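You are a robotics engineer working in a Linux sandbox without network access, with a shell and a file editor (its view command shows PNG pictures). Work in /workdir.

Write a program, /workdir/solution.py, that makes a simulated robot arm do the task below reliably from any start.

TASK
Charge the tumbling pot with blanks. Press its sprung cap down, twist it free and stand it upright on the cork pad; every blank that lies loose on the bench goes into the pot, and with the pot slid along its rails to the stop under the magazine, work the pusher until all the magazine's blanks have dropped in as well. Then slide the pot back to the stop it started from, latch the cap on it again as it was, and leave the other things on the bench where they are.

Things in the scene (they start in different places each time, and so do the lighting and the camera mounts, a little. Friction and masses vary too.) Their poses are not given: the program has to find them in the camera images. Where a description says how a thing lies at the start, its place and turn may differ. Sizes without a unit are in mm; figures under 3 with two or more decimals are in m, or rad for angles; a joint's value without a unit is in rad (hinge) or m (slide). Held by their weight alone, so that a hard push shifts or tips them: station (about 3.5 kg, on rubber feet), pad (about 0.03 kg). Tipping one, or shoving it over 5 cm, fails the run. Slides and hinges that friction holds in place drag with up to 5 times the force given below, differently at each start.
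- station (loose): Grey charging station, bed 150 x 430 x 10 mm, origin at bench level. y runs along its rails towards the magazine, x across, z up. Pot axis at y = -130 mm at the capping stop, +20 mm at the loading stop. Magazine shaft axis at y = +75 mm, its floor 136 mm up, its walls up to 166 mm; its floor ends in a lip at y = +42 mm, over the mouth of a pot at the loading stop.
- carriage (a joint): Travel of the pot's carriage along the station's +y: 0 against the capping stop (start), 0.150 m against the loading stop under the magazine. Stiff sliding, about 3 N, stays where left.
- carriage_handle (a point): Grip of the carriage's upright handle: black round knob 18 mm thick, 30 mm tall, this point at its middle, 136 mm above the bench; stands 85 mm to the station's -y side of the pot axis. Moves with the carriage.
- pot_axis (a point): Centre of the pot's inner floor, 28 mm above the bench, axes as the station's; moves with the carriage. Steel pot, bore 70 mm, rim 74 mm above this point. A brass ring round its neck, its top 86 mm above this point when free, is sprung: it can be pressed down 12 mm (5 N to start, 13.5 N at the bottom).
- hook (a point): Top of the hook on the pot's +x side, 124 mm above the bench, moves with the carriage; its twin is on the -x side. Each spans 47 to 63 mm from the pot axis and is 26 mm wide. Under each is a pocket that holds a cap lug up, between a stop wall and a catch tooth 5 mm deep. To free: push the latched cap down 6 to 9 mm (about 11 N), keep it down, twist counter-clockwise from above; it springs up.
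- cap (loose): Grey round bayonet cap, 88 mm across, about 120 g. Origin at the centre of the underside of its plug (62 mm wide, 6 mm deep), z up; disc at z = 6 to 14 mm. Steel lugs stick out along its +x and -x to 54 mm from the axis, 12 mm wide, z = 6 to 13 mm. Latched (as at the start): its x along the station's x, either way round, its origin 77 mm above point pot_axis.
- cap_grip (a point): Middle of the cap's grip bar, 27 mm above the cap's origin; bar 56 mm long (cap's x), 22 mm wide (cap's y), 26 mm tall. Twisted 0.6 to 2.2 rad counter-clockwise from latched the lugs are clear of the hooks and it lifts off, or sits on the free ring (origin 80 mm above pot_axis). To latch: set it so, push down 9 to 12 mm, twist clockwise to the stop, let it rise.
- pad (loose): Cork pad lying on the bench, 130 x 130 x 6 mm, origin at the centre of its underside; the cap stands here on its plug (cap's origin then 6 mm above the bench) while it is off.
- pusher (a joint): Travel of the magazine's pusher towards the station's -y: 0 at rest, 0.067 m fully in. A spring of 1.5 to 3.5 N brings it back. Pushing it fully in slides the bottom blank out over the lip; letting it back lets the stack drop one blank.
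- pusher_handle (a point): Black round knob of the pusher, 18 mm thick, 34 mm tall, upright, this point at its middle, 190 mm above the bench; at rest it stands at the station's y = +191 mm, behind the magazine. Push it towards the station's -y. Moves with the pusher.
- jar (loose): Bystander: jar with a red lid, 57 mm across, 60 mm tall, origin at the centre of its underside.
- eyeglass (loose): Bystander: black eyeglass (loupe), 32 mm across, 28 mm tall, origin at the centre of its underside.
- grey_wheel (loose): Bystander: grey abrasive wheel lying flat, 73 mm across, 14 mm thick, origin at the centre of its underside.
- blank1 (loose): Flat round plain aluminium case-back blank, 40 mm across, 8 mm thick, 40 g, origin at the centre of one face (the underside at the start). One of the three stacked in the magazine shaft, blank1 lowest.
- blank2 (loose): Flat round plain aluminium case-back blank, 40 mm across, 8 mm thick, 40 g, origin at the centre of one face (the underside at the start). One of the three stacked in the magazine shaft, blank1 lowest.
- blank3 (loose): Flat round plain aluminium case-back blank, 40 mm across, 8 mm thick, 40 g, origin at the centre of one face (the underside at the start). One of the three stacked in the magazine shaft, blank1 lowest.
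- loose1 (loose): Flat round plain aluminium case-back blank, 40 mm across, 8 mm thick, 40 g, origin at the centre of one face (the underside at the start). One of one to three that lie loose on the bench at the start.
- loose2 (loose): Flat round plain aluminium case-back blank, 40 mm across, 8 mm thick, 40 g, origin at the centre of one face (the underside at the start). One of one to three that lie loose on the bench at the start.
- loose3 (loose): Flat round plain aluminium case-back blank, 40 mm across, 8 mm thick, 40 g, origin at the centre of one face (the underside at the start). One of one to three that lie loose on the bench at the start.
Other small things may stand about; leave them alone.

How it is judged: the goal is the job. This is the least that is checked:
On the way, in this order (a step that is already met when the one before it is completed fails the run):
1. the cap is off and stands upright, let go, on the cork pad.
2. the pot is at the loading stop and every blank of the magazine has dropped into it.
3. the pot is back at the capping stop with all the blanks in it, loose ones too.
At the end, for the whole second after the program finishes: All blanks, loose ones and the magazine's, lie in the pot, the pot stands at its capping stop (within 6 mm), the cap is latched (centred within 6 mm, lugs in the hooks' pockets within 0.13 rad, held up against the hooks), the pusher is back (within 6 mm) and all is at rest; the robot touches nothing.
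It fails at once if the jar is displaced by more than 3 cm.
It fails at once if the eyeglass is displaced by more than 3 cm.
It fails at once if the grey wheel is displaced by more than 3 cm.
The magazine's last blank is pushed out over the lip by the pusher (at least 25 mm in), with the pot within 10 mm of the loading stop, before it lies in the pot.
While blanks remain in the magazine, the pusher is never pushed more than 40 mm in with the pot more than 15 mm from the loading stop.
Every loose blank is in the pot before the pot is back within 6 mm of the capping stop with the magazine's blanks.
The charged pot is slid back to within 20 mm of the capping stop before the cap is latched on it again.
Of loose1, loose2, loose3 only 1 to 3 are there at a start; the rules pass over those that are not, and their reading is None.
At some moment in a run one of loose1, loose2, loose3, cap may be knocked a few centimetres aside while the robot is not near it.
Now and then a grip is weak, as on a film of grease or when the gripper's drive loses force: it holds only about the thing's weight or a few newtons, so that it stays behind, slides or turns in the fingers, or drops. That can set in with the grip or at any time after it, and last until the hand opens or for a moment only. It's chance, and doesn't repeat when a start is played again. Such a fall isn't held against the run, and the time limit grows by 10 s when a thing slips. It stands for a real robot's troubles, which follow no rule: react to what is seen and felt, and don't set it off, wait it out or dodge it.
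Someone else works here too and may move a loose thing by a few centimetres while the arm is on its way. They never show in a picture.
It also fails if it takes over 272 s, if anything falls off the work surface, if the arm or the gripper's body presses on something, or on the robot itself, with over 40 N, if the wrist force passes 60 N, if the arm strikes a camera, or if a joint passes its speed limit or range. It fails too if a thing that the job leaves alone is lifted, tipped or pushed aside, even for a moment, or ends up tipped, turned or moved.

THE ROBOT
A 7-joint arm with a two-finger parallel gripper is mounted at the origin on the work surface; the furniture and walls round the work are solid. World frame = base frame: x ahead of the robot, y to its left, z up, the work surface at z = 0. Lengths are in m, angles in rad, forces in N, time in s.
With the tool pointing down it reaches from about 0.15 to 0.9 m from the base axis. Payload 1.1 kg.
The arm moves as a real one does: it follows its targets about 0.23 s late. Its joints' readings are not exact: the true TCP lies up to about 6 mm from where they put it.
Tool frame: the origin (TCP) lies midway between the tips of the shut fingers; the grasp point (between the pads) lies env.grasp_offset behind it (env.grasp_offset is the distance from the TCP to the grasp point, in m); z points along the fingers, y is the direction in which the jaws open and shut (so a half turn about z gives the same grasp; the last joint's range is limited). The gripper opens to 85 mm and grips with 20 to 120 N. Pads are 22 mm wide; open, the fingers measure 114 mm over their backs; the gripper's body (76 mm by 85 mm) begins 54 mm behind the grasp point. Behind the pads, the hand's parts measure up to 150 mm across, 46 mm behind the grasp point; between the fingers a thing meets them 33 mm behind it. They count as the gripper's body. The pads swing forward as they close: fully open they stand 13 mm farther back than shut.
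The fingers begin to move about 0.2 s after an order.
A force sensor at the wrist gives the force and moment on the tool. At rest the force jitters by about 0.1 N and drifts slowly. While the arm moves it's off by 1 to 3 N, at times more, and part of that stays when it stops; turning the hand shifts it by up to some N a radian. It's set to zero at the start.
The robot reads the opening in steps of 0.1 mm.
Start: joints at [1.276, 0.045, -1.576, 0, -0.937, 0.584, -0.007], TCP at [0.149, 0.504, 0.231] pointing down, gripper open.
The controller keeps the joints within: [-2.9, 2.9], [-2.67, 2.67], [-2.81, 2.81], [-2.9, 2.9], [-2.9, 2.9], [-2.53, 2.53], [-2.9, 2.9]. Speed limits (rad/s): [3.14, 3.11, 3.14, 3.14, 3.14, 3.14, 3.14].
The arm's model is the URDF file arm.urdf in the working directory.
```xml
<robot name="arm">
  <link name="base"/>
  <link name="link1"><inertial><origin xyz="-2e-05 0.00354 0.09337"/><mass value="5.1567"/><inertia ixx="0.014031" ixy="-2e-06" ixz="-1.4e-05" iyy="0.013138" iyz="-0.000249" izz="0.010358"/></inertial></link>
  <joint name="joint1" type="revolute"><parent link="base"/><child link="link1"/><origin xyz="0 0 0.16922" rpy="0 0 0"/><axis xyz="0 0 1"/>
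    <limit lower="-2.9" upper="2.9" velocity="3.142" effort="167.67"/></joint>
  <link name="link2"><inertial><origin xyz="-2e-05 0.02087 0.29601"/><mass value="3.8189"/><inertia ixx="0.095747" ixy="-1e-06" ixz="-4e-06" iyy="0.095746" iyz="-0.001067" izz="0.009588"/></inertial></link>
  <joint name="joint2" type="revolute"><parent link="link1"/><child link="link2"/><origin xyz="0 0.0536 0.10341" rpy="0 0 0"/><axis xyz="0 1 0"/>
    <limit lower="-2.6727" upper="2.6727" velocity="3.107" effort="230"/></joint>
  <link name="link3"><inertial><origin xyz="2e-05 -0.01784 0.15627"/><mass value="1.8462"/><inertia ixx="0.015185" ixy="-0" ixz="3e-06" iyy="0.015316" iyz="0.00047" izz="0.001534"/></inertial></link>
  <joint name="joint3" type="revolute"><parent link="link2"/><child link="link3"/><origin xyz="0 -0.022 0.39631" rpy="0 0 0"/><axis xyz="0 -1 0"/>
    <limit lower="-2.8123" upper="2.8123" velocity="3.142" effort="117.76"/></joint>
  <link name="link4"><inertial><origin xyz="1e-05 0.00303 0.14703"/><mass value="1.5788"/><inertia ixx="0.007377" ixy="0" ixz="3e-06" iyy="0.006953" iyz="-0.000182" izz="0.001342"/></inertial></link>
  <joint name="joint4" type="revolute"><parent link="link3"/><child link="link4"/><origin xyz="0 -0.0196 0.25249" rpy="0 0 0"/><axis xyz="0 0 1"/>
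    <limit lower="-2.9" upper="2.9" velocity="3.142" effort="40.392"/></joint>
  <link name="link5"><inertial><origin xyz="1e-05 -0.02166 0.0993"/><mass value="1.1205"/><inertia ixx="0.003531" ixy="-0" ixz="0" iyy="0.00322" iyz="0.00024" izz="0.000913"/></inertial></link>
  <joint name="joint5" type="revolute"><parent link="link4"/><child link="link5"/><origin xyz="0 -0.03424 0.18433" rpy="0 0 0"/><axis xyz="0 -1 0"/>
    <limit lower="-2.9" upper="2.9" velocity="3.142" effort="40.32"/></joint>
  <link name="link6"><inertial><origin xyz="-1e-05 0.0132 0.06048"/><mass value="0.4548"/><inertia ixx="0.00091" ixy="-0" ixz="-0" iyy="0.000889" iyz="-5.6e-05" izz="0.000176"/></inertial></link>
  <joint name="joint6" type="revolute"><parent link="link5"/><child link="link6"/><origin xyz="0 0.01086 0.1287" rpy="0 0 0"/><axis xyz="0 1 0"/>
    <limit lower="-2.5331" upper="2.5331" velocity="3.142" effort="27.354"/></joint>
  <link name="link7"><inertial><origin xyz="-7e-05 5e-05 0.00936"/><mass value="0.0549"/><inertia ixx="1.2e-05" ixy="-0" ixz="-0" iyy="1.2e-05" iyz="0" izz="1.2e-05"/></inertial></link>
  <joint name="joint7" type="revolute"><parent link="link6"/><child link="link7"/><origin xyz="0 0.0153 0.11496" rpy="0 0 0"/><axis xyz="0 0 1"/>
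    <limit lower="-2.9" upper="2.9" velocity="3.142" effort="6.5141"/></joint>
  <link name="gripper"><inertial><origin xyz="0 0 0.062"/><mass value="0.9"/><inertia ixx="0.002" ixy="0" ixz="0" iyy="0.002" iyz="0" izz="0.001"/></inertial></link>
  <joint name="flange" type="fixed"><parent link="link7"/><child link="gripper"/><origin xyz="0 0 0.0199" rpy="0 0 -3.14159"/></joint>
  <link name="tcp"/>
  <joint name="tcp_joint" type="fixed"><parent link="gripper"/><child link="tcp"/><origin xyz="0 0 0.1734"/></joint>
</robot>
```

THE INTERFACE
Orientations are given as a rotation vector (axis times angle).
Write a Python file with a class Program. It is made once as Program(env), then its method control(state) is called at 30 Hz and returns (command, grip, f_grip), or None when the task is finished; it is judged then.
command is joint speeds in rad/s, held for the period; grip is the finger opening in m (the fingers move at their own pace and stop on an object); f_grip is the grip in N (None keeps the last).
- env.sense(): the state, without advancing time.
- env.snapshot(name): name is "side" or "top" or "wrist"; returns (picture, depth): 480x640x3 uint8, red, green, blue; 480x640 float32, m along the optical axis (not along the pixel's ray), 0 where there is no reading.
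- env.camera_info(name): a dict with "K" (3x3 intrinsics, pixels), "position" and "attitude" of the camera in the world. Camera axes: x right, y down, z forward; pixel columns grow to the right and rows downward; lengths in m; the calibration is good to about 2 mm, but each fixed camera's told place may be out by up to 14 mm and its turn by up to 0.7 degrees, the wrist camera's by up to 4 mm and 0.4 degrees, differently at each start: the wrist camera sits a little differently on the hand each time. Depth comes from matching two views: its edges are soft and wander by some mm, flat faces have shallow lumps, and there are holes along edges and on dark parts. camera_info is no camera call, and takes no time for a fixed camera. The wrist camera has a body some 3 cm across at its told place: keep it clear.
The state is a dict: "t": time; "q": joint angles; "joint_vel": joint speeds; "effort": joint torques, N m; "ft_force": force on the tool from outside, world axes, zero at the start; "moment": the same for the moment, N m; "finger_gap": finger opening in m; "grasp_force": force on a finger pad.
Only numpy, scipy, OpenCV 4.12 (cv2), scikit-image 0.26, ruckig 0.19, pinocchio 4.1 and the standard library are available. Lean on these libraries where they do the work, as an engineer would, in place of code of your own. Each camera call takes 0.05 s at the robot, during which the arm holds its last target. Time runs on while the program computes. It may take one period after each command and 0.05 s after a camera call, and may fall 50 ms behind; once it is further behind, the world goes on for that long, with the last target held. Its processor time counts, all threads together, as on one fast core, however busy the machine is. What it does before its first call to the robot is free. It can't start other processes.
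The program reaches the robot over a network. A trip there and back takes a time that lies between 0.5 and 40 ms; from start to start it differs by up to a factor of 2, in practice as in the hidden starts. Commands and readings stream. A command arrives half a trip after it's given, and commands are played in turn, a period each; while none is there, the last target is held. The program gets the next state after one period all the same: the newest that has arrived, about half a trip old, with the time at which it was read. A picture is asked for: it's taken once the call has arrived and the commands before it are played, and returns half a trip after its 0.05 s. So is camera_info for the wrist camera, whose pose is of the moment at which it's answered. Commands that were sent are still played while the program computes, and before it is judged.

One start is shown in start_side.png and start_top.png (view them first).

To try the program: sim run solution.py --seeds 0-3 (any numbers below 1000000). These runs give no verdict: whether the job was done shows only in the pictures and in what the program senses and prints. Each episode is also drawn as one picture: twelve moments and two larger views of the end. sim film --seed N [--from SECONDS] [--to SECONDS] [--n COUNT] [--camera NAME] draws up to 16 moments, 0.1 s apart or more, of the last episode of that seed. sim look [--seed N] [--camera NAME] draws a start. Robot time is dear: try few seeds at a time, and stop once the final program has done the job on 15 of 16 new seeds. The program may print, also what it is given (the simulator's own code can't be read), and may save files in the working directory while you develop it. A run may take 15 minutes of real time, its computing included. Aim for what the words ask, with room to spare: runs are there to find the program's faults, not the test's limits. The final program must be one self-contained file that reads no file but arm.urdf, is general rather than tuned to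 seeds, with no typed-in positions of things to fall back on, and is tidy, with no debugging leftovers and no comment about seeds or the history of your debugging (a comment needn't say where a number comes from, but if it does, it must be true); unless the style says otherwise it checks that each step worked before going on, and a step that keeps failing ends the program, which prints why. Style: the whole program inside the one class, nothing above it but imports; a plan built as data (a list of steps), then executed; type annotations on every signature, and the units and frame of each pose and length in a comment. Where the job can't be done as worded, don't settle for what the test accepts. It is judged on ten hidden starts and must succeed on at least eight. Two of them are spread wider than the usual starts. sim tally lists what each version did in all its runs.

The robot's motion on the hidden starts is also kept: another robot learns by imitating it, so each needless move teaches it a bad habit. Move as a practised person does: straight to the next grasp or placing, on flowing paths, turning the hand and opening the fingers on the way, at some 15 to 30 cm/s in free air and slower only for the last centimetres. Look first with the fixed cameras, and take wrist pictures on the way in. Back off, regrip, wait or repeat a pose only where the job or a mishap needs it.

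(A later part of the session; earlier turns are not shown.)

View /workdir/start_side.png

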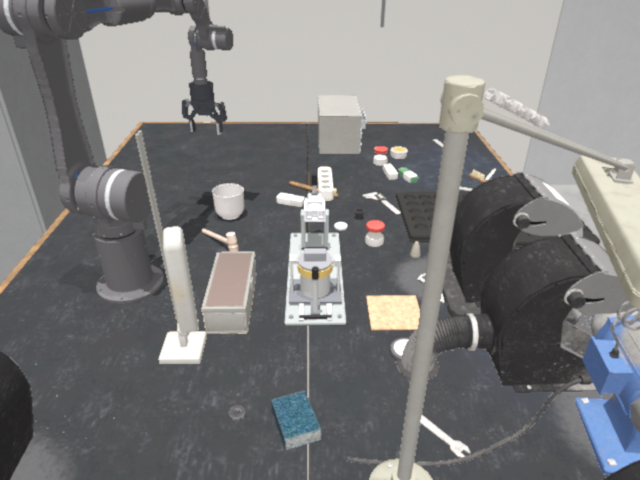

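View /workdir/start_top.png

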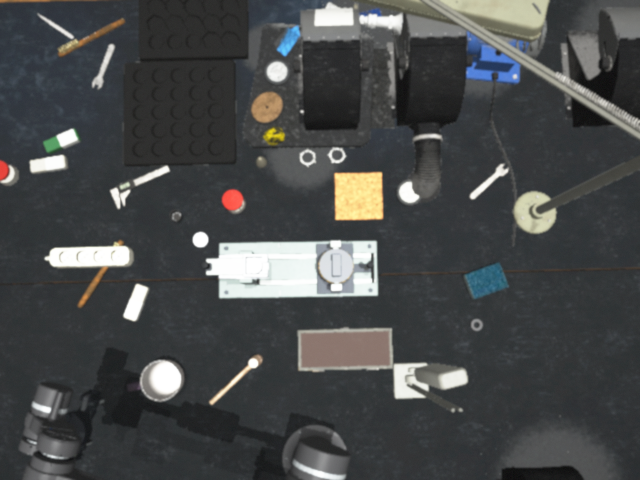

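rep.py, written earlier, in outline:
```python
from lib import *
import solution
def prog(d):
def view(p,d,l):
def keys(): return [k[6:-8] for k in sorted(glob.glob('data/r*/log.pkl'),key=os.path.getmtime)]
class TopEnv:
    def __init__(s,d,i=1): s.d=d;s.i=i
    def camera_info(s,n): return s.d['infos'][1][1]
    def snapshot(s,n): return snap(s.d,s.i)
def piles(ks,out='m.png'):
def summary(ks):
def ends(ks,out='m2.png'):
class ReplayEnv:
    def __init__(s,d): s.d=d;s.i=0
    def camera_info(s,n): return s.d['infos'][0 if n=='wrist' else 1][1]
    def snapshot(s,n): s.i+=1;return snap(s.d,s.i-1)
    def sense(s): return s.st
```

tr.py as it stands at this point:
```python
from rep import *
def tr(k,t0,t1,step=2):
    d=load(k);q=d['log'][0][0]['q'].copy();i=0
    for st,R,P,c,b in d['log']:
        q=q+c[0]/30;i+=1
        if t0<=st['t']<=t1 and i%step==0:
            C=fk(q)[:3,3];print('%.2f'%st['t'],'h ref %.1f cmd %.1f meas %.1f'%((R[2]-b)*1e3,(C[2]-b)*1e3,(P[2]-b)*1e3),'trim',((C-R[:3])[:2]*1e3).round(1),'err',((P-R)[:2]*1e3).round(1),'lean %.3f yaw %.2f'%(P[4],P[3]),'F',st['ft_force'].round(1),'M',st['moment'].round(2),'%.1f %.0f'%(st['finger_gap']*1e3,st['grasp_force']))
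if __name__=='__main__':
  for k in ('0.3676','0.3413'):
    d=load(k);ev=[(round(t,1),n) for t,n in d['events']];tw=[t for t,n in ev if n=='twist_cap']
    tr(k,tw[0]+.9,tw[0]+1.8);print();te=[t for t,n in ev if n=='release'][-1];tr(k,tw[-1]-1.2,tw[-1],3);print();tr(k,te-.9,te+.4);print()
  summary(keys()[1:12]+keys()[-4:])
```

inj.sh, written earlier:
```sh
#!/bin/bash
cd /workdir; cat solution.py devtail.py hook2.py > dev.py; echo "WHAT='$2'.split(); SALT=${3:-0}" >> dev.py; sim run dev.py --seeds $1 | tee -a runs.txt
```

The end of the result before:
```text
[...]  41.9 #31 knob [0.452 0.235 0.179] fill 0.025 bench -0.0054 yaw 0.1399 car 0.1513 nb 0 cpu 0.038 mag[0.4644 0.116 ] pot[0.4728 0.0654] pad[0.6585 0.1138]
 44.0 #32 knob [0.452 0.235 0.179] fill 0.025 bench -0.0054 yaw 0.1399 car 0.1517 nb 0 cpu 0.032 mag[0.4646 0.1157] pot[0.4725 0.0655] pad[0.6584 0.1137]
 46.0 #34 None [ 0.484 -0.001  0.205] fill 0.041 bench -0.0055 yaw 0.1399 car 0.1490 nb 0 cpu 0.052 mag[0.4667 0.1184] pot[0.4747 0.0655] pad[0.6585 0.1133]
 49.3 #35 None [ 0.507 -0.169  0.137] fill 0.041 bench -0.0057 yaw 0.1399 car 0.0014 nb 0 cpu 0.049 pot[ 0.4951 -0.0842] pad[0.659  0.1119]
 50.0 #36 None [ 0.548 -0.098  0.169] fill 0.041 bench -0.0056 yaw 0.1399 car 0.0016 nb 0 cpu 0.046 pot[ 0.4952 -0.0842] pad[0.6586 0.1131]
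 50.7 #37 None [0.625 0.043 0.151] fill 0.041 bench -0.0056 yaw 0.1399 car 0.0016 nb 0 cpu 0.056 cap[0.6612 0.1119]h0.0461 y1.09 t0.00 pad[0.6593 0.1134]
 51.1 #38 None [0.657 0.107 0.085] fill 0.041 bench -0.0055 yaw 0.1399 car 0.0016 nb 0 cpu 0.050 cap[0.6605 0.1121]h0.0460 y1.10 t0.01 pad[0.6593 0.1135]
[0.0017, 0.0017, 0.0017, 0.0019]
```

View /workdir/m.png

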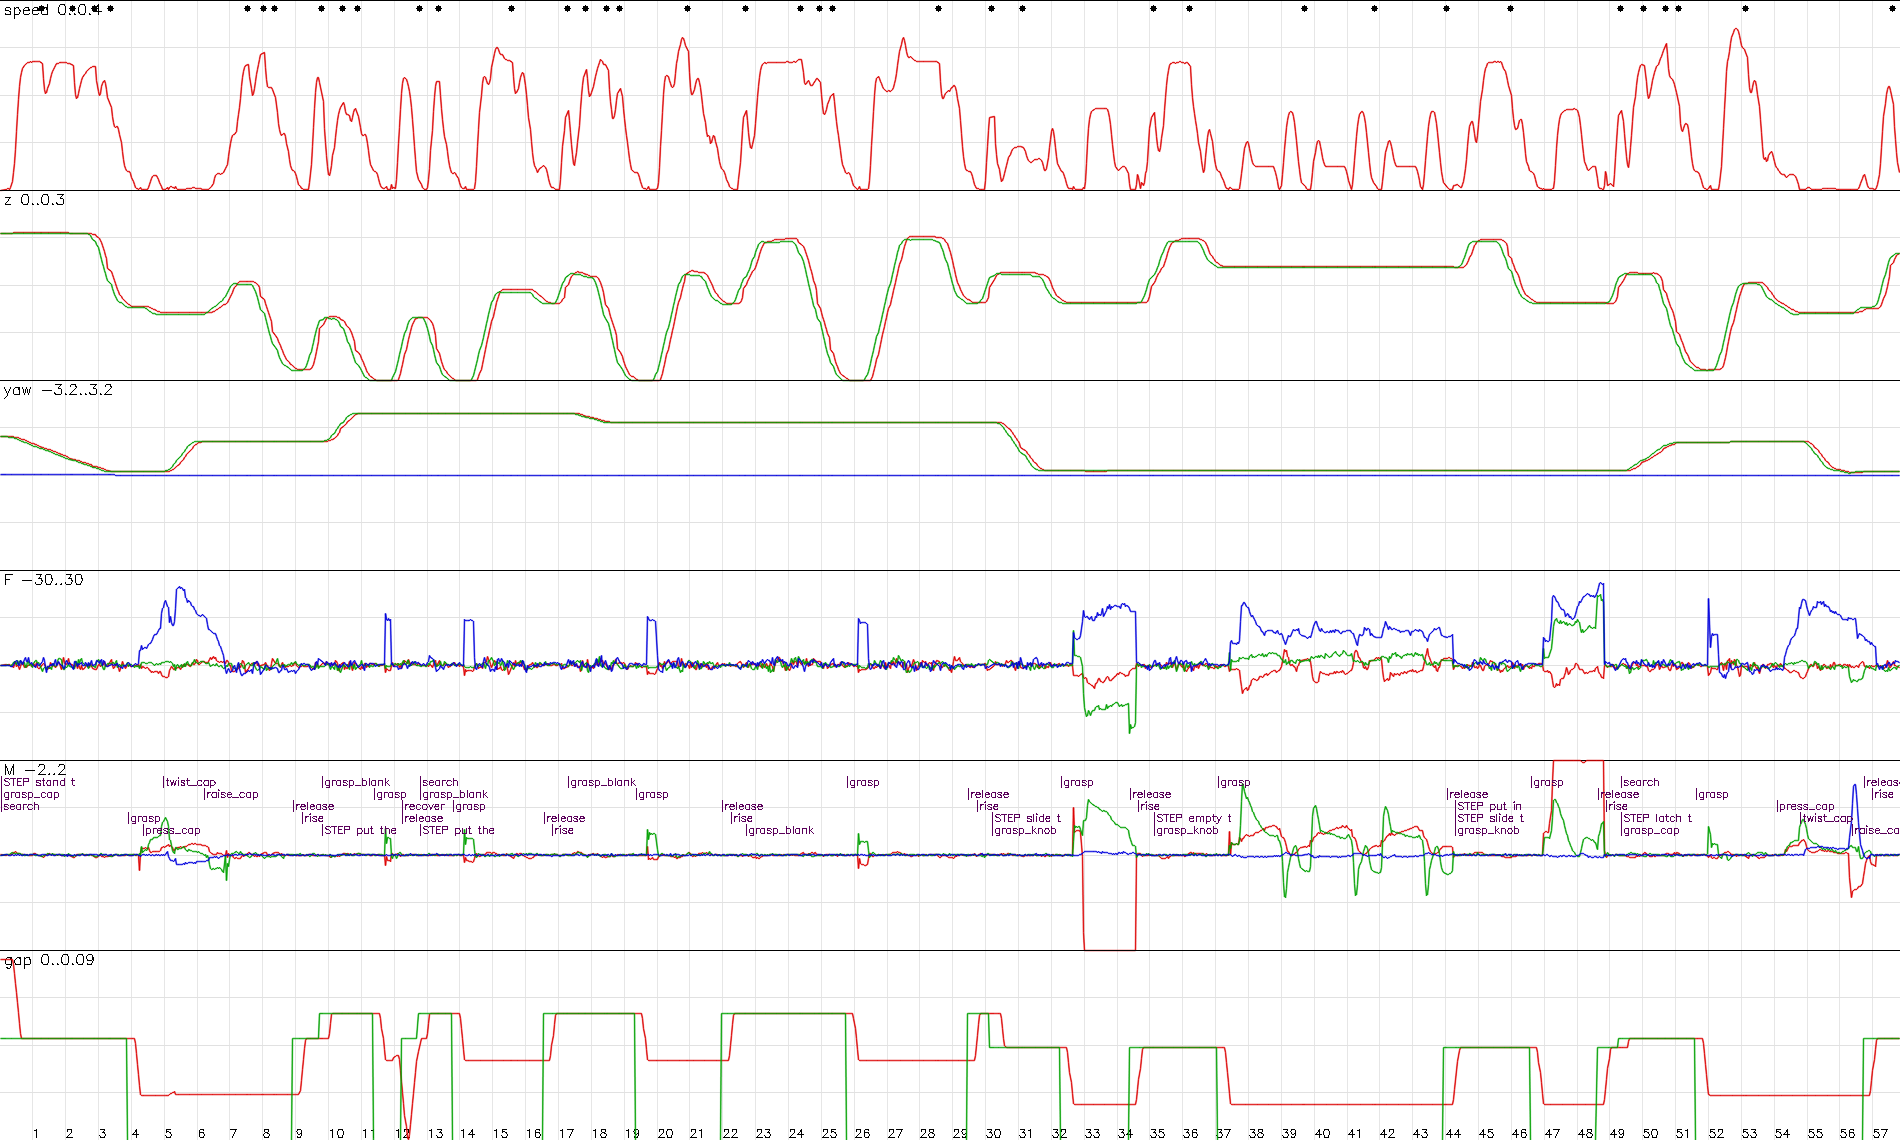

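```bash
cd /workdir && ./inj.sh 19,22,24,25 "cap blank" 2>&1 | grep -v picture; python3 -c "
from rep import *
ends(keys()[-4:]);summary(keys()[-4:])
"
```

View /workdir/m2.png

```text
seed 19: ran (90.88 s, 0.12 s of it while the program computed)
  peaks (forces smoothed over 0.04 s; joint_speed as a share of its limit): {'wrist_N': 21.51, 'joint_speed': 0.56}; upsets: ['cap knocked at 14.4 s']
  printed:
    key 0.3536_-0.0121
    mount [ 0.0782  0.0118 -0.1415] blanks 3
    inject cap 8.2 [ 0.609 -0.1    0.148  0.856 -0.   ]
    At 8.7 s, trying to stand the cap on the pad: the cap has slipped from the fingers.
    inject blank 16.9 [ 0.557 -0.274  0.122  1.586  0.   ]
    At 17.4 s, trying to put the loose blanks into the pot: the blank has slipped from the fingers.
    inject blank 28.7 [ 0.513  0.166  0.219 -0.299 -0.   ]
    At 29.2 s, trying to put the loose blanks into the pot: the blank has slipped from the fingers.
    inject blank 39.9 [0.484 0.162 0.216 1.272 0.   ]
    At 40.5 s, trying to put the loose blanks into the pot: the blank has slipped from the fingers.
    inject cap 77.2 [ 0.612 -0.089  0.101  0.941 -0.   ]
    At 77.7 s, trying to latch the cap on the pot: the cap has slipped from the fingers.
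    Done: the pot is charged and capped.
seed 22: ran (59.37 s)
  peaks (forces smoothed over 0.04 s; joint_speed as a share of its limit): {'wrist_N': 28.41, 'joint_speed': 0.49}
  printed:
    key 0.3652_-0.0184
    mount [ 0.0786  0.0093 -0.1421] blanks 3
    inject cap 8.0 [ 0.553 -0.178  0.152  1.046 -0.   ]
    At 8.6 s, trying to stand the cap on the pad: the cap has slipped from the fingers.
    inject blank 16.8 [ 0.564 -0.282  0.127  1.039 -0.   ]
    At 17.3 s, trying to put the loose blanks into the pot: the blank has slipped from the fingers.
    inject blank 28.0 [ 0.527  0.138  0.211  0.411 -0.   ]
    At 28.5 s, trying to put the loose blanks into the pot: the blank has slipped from the fingers.
    At 57.0 s, trying to put in any blank that is still outside: a blank lies where the hand has no room.
    At 57.9 s, trying to put in any blank that is still outside: a blank lies where the hand has no room.
    At 58.0 s, trying to put in any blank that is still outside: a blank lies where the hand has no room.
    At 58.0 s, trying to put in any blank that is still outside: a blank lies where the hand has no room.
    Stopped: could not put in any blank that is still outside in 4 tries.
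seed 24: ran (58.65 s, 0.05 s of it while the program computed)
  peaks (forces smoothed over 0.04 s; joint_speed as a share of its limit): {'wrist_N': 37.56, 'joint_speed': 0.52}; upsets: ['pad was moved 35 mm at 7.8 s', 'loose2 knocked at 29.8 s']
  printed:
    key 0.3629_-0.0017
    mount [ 0.0743  0.0128 -0.1427] blanks 3
    inject cap 8.1 [ 0.595 -0.103  0.147  0.996 -0.   ]
    At 8.6 s, trying to stand the cap on the pad: the cap has slipped from the fingers.
    inject blank 17.0 [ 0.524  0.132  0.214  0.712 -0.   ]
    At 17.5 s, trying to put the loose blanks into the pot: the blank has slipped from the fingers.
    inject blank 27.2 [ 0.518 -0.339  0.159  1.969 -0.   ]
    At 27.7 s, trying to put the loose blanks into the pot: the blank has slipped from the fingers.
    inject blank 55.4 [ 0.516 -0.205  0.147 -1.575 -0.   ]
    At 55.9 s, trying to put in any blank that is still outside: the blank has slipped from the fingers.
    At 56.9 s, trying to put in any blank that is still outside: a blank lies where the hand has no room.
    At 57.2 s, trying to put in any blank that is still outside: a blank lies where the hand has no room.
    At 57.3 s, trying to put in any blank that is still outside: a blank lies where the hand has no room.
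    Stopped: could not put in any blank that is still outside in 4 tries.
seed 25: ran (50.68 s, 0.17 s of it while the program computed)
  peaks (forces smoothed over 0.04 s; joint_speed as a share of its limit): {'wrist_N': 34.52, 'joint_speed': 0.56}
  printed:
    key 0.3476_0.0049
    mount [ 0.0784  0.0121 -0.1395] blanks 2
    inject cap 7.7 [ 0.541 -0.104  0.153  0.953  0.   ]
    At 8.2 s, trying to stand the cap on the pad: the cap has slipped from the fingers.
    inject blank 16.9 [0.538 0.029 0.18  2.179 0.   ]
    At 17.4 s, trying to put the loose blanks into the pot: the blank has slipped from the fingers.
    At 21.8 s, trying to put the loose blanks into the pot: the blank has slipped from the fingers.
    At 25.0 s, trying to put the loose blanks into the pot: the fingers have missed the blank.
    At 28.6 s, trying to put the loose blanks into the pot: the blank has slipped from the fingers.
    inject blank 40.4 [ 0.456 -0.006  0.216  0.786 -0.   ]
    At 41.0 s, trying to put the loose blanks into the pot: the blank has slipped from the fingers.
    At 46.2 s, trying to slide the pot to the loading stop: the pot is not at the stop.
    At 48.5 s, trying to slide the pot to the loading stop: the carriage is blocked.
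    At 49.0 s, trying to slide the pot to the loading stop: the hand is being held down.
    At 49.3 s, trying to slide the pot to the loading stop: the hand is being held down.
    Stopped: could not slide the pot to the loading stop in 4 tries.
4 run
0.3476_0.0049 t 47.1 off [200.4  61.6] top 45.6 tilt 0.002 twist 1.167 car 114.5 fill 9 station moved [ 3.5 42.6] ['0.7s h110.4']
0.3652_-0.0184 t 58.0 off [183.4 -41.6] top 45.8 tilt 0.020 twist 0.726 car 149.8 fill 17 station moved [-1.  -0.3] ['0.8s h111.5']
0.3629_-0.0017 t 57.3 off [145.1  20.7] top 46.1 tilt 0.010 twist 0.729 car 147.4 fill 58 station moved [0.7 2.9] ['0.6s h111.8']
0.3536_-0.0121 t 89.3 off [-0.3  0. ] top 145.6 tilt 0.004 twist -0.010 car 2.4 fill 41 station moved [ 0.5 -3. ] ['0.6s h111.8', '0.7s h113.9']
```

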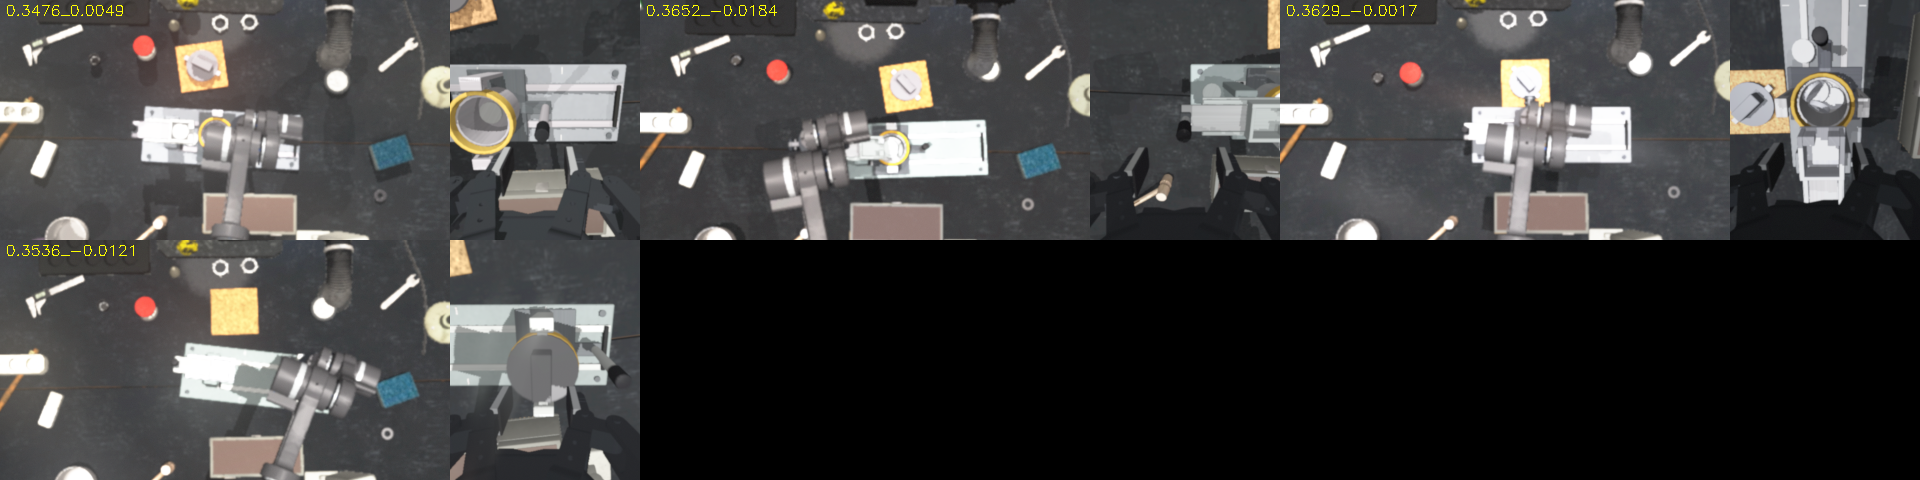

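```bash
cd /workdir && python3 -c "
from tr import *
d=load('0.3476');looks(d,16,50);tr('0.3476',47.6,49.4,3)
sheet(d,[l['i'] for l in d['looks'] if l['t']>17.5 and l['held'] is None][::2][:12])
d=load('0.3652');looks(d,28,60)
"
```

View /workdir/m2.png

```text
 17.4 #15 blank [ 0.524 -0.035  0.185] fill 0.000 bench -0.0040 yaw -0.0501 car 0.0008 nb 1 cpu 0.055 mag[0.4871 0.0323] pot[ 0.4766 -0.1692] cap[0.6892 0.0479]h0.0456 y1.15 t0.02 pad[0.6874 0.0499]
 18.1 #16 None [ 0.494 -0.137  0.182] fill 0.001 bench -0.0040 yaw -0.0501 car -0.0007 nb 2 cpu 0.056 pot[ 0.4782 -0.1707] pad[0.6877 0.0476] b0[ 0.5384 -0.0232]h0.0219
 20.2 #17 None [ 0.536 -0.026  0.146] fill 0.001 bench -0.0047 yaw -0.0501 car -0.0000 nb 2 cpu 0.056 pot[ 0.4772 -0.17  ] cap[0.6867 0.05  ]h0.0456 y1.13 t0.01 pad[0.6875 0.0495] b0[ 0.5378 -0.0204]h0.0216
 20.6 #18 None [ 0.538 -0.022  0.074] fill 0.001 bench -0.0049 yaw -0.0501 car -0.0000 nb 2 cpu 0.055 pad[0.687  0.0494] b0[ 0.5382 -0.0202]h0.0214
 23.2 #19 None [ 0.538 -0.02   0.173] fill 0.001 bench -0.0046 yaw -0.0501 car 0.0005 nb 2 cpu 0.052 pot[ 0.4766 -0.1694] cap[0.6872 0.0496]h0.0457 y1.10 t0.03 pad[0.687  0.0495] b0[ 0.5341 -0.0265]h0.0219
 23.8 #20 None [ 0.535 -0.026  0.143] fill 0.001 bench -0.0044 yaw -0.0501 car 0.0007 nb 2 cpu 0.055 pot[ 0.476  -0.1692] cap[0.6867 0.0485]h0.0455 y1.10 t0.02 pad[0.687  0.0495] b0[ 0.5335 -0.0265]h0.0221
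 24.1 #21 None [ 0.533 -0.026  0.077] fill 0.001 bench -0.0048 yaw -0.0501 car 0.0007 nb 2 cpu 0.053 pad[0.6869 0.0495] b0[ 0.5337 -0.0272]h0.0220
 26.5 #22 None [ 0.533 -0.027  0.174] fill 0.001 bench -0.0046 yaw -0.0501 car 0.0011 nb 2 cpu 0.064 pot[ 0.4757 -0.1688] cap[0.6869 0.0499]h0.0457 y1.10 t0.02 pad[0.6869 0.0495] b0[ 0.5405 -0.016 ]h0.0213
 27.0 #23 None [ 0.542 -0.018  0.144] fill 0.001 bench -0.0047 yaw -0.0501 car 0.0012 nb 2 cpu 0.051 pot[ 0.4753 -0.1687] cap[0.6872 0.0496]h0.0456 y1.13 t0.01 pad[0.6869 0.0495] b0[ 0.54   -0.0163]h0.0214
 27.4 #24 None [ 0.54  -0.016  0.071] fill 0.001 bench -0.0050 yaw -0.0501 car 0.0012 nb 2 cpu 0.054 pad[0.6869 0.0495] b0[ 0.54   -0.0161]h0.0213
 29.9 #25 None [ 0.54  -0.015  0.174] fill 0.001 bench -0.0047 yaw -0.0501 car 0.0015 nb 2 cpu 0.051 pot[ 0.4751 -0.1684] cap[0.6869 0.0498]h0.0457 y1.10 t0.01 pad[0.6869 0.0495] b0[0.5875 0.0605]h0.0080
 30.6 #26 None [0.566 0.024 0.119] fill 0.001 bench -0.0048 yaw -0.0501 car 0.0015 nb 2 cpu 0.051 cap[0.6871 0.0496]h0.0456 y1.13 t0.00 pad[0.6869 0.05  ] b0[0.5869 0.0613]h0.0080
 31.0 #27 None [0.589 0.06  0.063] fill 0.001 bench -0.0054 yaw -0.0501 car 0.0015 nb 2 cpu 0.044 cap[0.6866 0.0498]h0.0457 y1.12 t0.01 pad[0.6868 0.0504] b0[0.587  0.0616]h0.0079
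 33.0 #28 blank [ 0.549 -0.031  0.153] fill 0.001 bench -0.0043 yaw -0.0501 car 0.0011 nb 1 cpu 0.047 pot[ 0.4752 -0.1684] cap[0.6877 0.0487]h0.0456 y1.12 t0.00 pad[0.6868 0.0504]
 34.8 #29 None [ 0.474 -0.16   0.138] fill 0.008 bench -0.0043 yaw -0.0501 car 0.0011 nb 1 cpu 0.063 pot[ 0.4765 -0.1695] pad[0.6873 0.0474]
 36.2 #30 None [0.442 0.111 0.182] fill 0.008 bench -0.0035 yaw -0.0501 car 0.0018 nb 1 cpu 0.051 mag[0.4837 0.0311] pad[0.6859 0.0474] b0[0.4234 0.2582]h0.0079
 37.4 #31 None [0.424 0.258 0.13 ] fill 0.008 bench -0.0038 yaw -0.0501 car 0.0018 nb 1 cpu 0.046 b0[0.4208 0.2608]h0.0078
 37.7 #32 None [0.422 0.261 0.058] fill 0.008 bench -0.0046 yaw -0.0501 car 0.0018 nb 1 cpu 0.036 b0[0.42   0.2606]h0.0078
 40.9 #33 blank [ 0.464 -0.062  0.22 ] fill 0.008 bench -0.0034 yaw -0.0481 car 0.0014 nb 0 cpu 0.037 mag[0.4858 0.0313] pot[ 0.4764 -0.1695] pad[0.6859 0.0474]
 41.6 #34 None [ 0.475 -0.18   0.224] fill 0.008 bench -0.0035 yaw -0.0481 car -0.0000 nb 1 cpu 0.049 pot[ 0.4775 -0.1708] b0[ 0.4764 -0.0834]h0.0181
 42.3 #35 None [ 0.476 -0.223  0.191] fill 0.008 bench -0.0036 yaw -0.0481 car -0.0003 nb 1 cpu 0.049 pot[ 0.4774 -0.1706]
 46.2 #36 None [ 0.482 -0.096  0.14 ] fill 0.009 bench -0.0038 yaw -0.0481 car 0.1163 nb 1 cpu 0.034 pot[ 0.4867 -0.0126] pad[0.6859 0.0474]
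 46.8 #37 None [ 0.485 -0.097  0.19 ] fill 0.009 bench -0.0037 yaw -0.0481 car 0.1153 nb 1 cpu 0.047 pot[ 0.4874 -0.0129] pad[0.6859 0.0474]
 47.1 #38 None [ 0.484 -0.098  0.19 ] fill 0.009 bench -0.0037 yaw -0.0481 car 0.1150 nb 1 cpu 0.037 pot[ 0.4873 -0.0129] pad[0.6859 0.0474]
47.62 h ref 129.2 cmd 125.4 meas 135.9 trim [-0.  0.] err [-0.1  0. ] lean 0.001 yaw -0.05 F [0.1 0.9 0.4] M [-0.02  0.   -0.  ] 43.9 0
47.73 h ref 127.0 cmd 126.7 meas 132.2 trim [-0.  0.] err [ 0.6 -0.1] lean -0.001 yaw -0.05 F [-0.4 -0.2  0.2] M [-0.   -0.01 -0.01] 43.9 0
47.83 h ref 127.0 cmd 127.0 meas 129.1 trim [-0.  0.] err [ 0.5 -0.1] lean -0.001 yaw -0.05 F [ 0.3  0.1 -0.3] M [-0.01 -0.01 -0.  ] 43.9 0
47.92 h ref 127.0 cmd 127.0 meas 128.1 trim [-0.  0.] err [ 0.4 -0.1] lean -0.001 yaw -0.05 F [-0.2  0.6 -0.3] M [-0.02 -0.01 -0.01] 40.4 0
48.02 h ref 127.0 cmd 127.0 meas 128.0 trim [-0.  0.] err [ 0.7 -0.1] lean -0.002 yaw -0.05 F [-0.   0.4 -0. ] M [-0.02  0.01 -0.01] 25.7 0
48.12 h ref 127.0 cmd 127.0 meas 128.1 trim [0.2 0.3] err [ 0.7 -0.1] lean -0.002 yaw -0.05 F [-1.4  2.7  7.4] M [ 0.41  0.22 -0.01] 16.6 37
48.23 h ref 127.0 cmd 126.9 meas 128.1 trim [0.3 5. ] err [ 0.4 -2.3] lean -0.002 yaw -0.05 F [-1.7  2.9  8. ] M [0.42 0.27 0.  ] 16.6 37
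48.33 h ref 127.0 cmd 126.9 meas 128.1 trim [0.3 9.9] err [  0.1 -10.2] lean -0.002 yaw -0.05 F [-2.6 -2.1  7.9] M [-0.47  0.43  0.01] 16.6 37
48.42 h ref 127.0 cmd 126.9 meas 128.1 trim [0.2 9.3] err [ -0.1 -20. ] lean -0.001 yaw -0.05 F [ -4.8 -19.6  11.9] M [-3.4   0.79  0.02] 16.6 38
48.52 h ref 127.0 cmd 126.9 meas 128.1 trim [0.  5.6] err [  0.3 -23.8] lean -0.001 yaw -0.05 F [ -5.6 -25.   14.3] M [-4.14  0.79  0.03] 16.6 39
48.62 h ref 127.0 cmd 126.9 meas 128.1 trim [0.1 6.6] err [  1.3 -21.6] lean -0.002 yaw -0.05 F [ -2.1 -20.   13.2] M [-3.33  0.4   0.02] 16.6 38
48.73 h ref 127.0 cmd 126.9 meas 127.7 trim [0.1 5.5] err [  1.6 -20.9] lean -0.003 yaw -0.05 F [-0.4 -6.3  6.8] M [-1.46 -0.08  0.  ] 20.1 4
48.83 h ref 128.1 cmd 131.2 meas 126.7 trim [0.1 0.7] err [  1.7 -16.3] lean -0.003 yaw -0.05 F [  2.4 -11.1  -0. ] M [-2.14 -0.44  0.04] 34.9 6
48.92 h ref 135.2 cmd 146.7 meas 125.5 trim [-0.1  0. ] err [ 1.5 -9.8] lean -0.002 yaw -0.05 F [  3.  -14.3  -8.8] M [-2.42 -0.57  0.09] 47.7 7
49.02 h ref 119.8 cmd 121.1 meas 127.1 trim [-0.  0.] err [ 0.5 -7.9] lean -0.001 yaw -0.05 F [ 2.7 -8.5 -8.8] M [-1.41 -0.54  0.08] 48.0 5
49.12 h ref 124.3 cmd 132.9 meas 129.6 trim [-0.  0.] err [-0.5 -7.5] lean 0.001 yaw -0.05 F [  0.7 -11.3  -9.1] M [-1.8  -0.21  0.02] 48.0 6
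49.23 h ref 137.3 cmd 154.2 meas 129.5 trim [-0.  0.] err [-0.5 -7.5] lean 0.001 yaw -0.05 F [ -0.2 -11.3  -4.4] M [-1.91 -0.09 -0.01] 48.0 6
 29.2 #25 None [ 0.508 -0.053  0.22 ] fill 0.009 bench -0.0051 yaw 0.0406 car -0.0006 nb 1 cpu 0.052 mag[ 0.479  -0.0161] pot[ 0.4873 -0.2191] cap[ 0.6625 -0.1105]h0.0458 y0.72 t0.01 pad[ 0.6585 -0.1109]
 30.4 #27 None [0.522 0.045 0.244] fill 0.009 bench -0.0051 yaw 0.0406 car -0.0004 nb 1 cpu 0.053 pot[ 0.4872 -0.2189] cap[ 0.6621 -0.1095]h0.0458 y0.73 t0.01 pad[ 0.6585 -0.1109]
 31.7 #28 None [0.371 0.041 0.24 ] fill 0.009 bench -0.0044 yaw 0.0406 car 0.0005 nb 1 cpu 0.041 mag[ 0.4789 -0.0171]
 33.1 #29 None [0.515 0.196 0.244] fill 0.009 bench -0.0053 yaw 0.0406 car -0.0004 nb 1 cpu 0.052 mag[ 0.4766 -0.0162] pad[ 0.6582 -0.1089] b0[0.5775 0.4111]h0.0080
 34.5 #30 None [0.642 0.053 0.243] fill 0.009 bench -0.0058 yaw 0.0406 car -0.0001 nb 1 cpu 0.047 pot[ 0.4868 -0.2186] cap[ 0.6617 -0.1084]h0.0459 y0.74 t0.02 pad[ 0.6585 -0.1094]
 35.9 #31 None [ 0.527 -0.102  0.24 ] fill 0.009 bench -0.0053 yaw 0.0408 car -0.0004 nb 1 cpu 0.055 mag[ 0.4793 -0.0157] pot[ 0.487  -0.2185] cap[ 0.6628 -0.11  ]h0.0460 y0.73 t0.01 pad[ 0.6587 -0.1107]
 37.7 #32 None [0.561 0.254 0.194] fill 0.009 bench -0.0053 yaw 0.0408 car -0.0004 nb 2 cpu 0.032 b0[0.4936 0.0545]h0.0182 b1[0.5781 0.4116]h0.0081
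 38.1 #33 None [0.569 0.345 0.124] fill 0.009 bench -0.0054 yaw 0.0408 car -0.0004 nb 2 cpu 0.050 b0[0.5766 0.4119]h0.0081
 38.5 #34 None [0.575 0.406 0.053] fill 0.009 bench -0.0059 yaw 0.0408 car -0.0004 nb 2 cpu 0.031 b0[0.5762 0.413 ]h0.0080
 41.8 #35 blank [ 0.509 -0.078  0.184] fill 0.009 bench -0.0052 yaw 0.0408 car 0.0011 nb 1 cpu 0.055 pot[ 0.4871 -0.2182] cap[ 0.6626 -0.1087]h0.0460 y0.73 t0.00 pad[ 0.6588 -0.1107]
 43.5 #36 None [ 0.486 -0.21   0.137] fill 0.017 bench -0.0055 yaw 0.0408 car 0.0013 nb 1 cpu 0.053 pot[ 0.4876 -0.2184] pad[ 0.659  -0.1115]
 44.1 #37 None [ 0.488 -0.247  0.171] fill 0.017 bench -0.0054 yaw 0.0408 car 0.0016 nb 1 cpu 0.056 pot[ 0.4877 -0.2186] cap[ 0.6637 -0.1101]h0.0458 y0.77 t0.02 pad[ 0.659  -0.1119]
 47.8 #38 None [ 0.483 -0.154  0.138] fill 0.017 bench -0.0055 yaw 0.0408 car 0.1517 nb 1 cpu 0.056 pot[ 0.4807 -0.0692] pad[ 0.659  -0.1119]
 48.9 #39 None [0.481 0.027 0.223] fill 0.017 bench -0.0050 yaw 0.0408 car 0.1517 nb 1 cpu 0.054 pot[ 0.4808 -0.0692] pad[ 0.659  -0.1118]
 52.5 #40 knob [0.475 0.102 0.179] fill 0.017 bench -0.0050 yaw 0.0408 car 0.1503 nb 1 cpu 0.041 mag[ 0.4772 -0.0168] pot[ 0.4804 -0.069 ] pad[ 0.6585 -0.11  ]
 54.6 #41 knob [0.475 0.102 0.179] fill 0.017 bench -0.0050 yaw 0.0408 car 0.1506 nb 1 cpu 0.031 mag[ 0.4766 -0.017 ] pot[ 0.4802 -0.0688] pad[ 0.6583 -0.1101]
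 56.8 #42 knob [0.475 0.102 0.179] fill 0.017 bench -0.0050 yaw 0.0408 car 0.1507 nb 1 cpu 0.046 mag[ 0.4773 -0.0169] pot[ 0.48   -0.0687] pad[ 0.6582 -0.1101]
 57.9 #43 None [0.476 0.102 0.244] fill 0.017 bench -0.0050 yaw 0.0408 car 0.1502 nb 1 cpu 0.047 mag[ 0.4778 -0.0164] pot[ 0.4801 -0.0686] pad[ 0.6582 -0.1101]
 58.0 #44 None [0.475 0.102 0.244] fill 0.017 bench -0.0050 yaw 0.0408 car 0.1502 nb 1 cpu 0.054 mag[ 0.478  -0.0162] pot[ 0.4802 -0.0685] pad[ 0.6582 -0.1101]
 58.0 #45 None [0.475 0.102 0.244] fill 0.017 bench -0.0050 yaw 0.0408 car 0.1503 nb 1 cpu 0.050 mag[ 0.4779 -0.0164] pot[ 0.4804 -0.0685] pad[ 0.6582 -0.1101]
```

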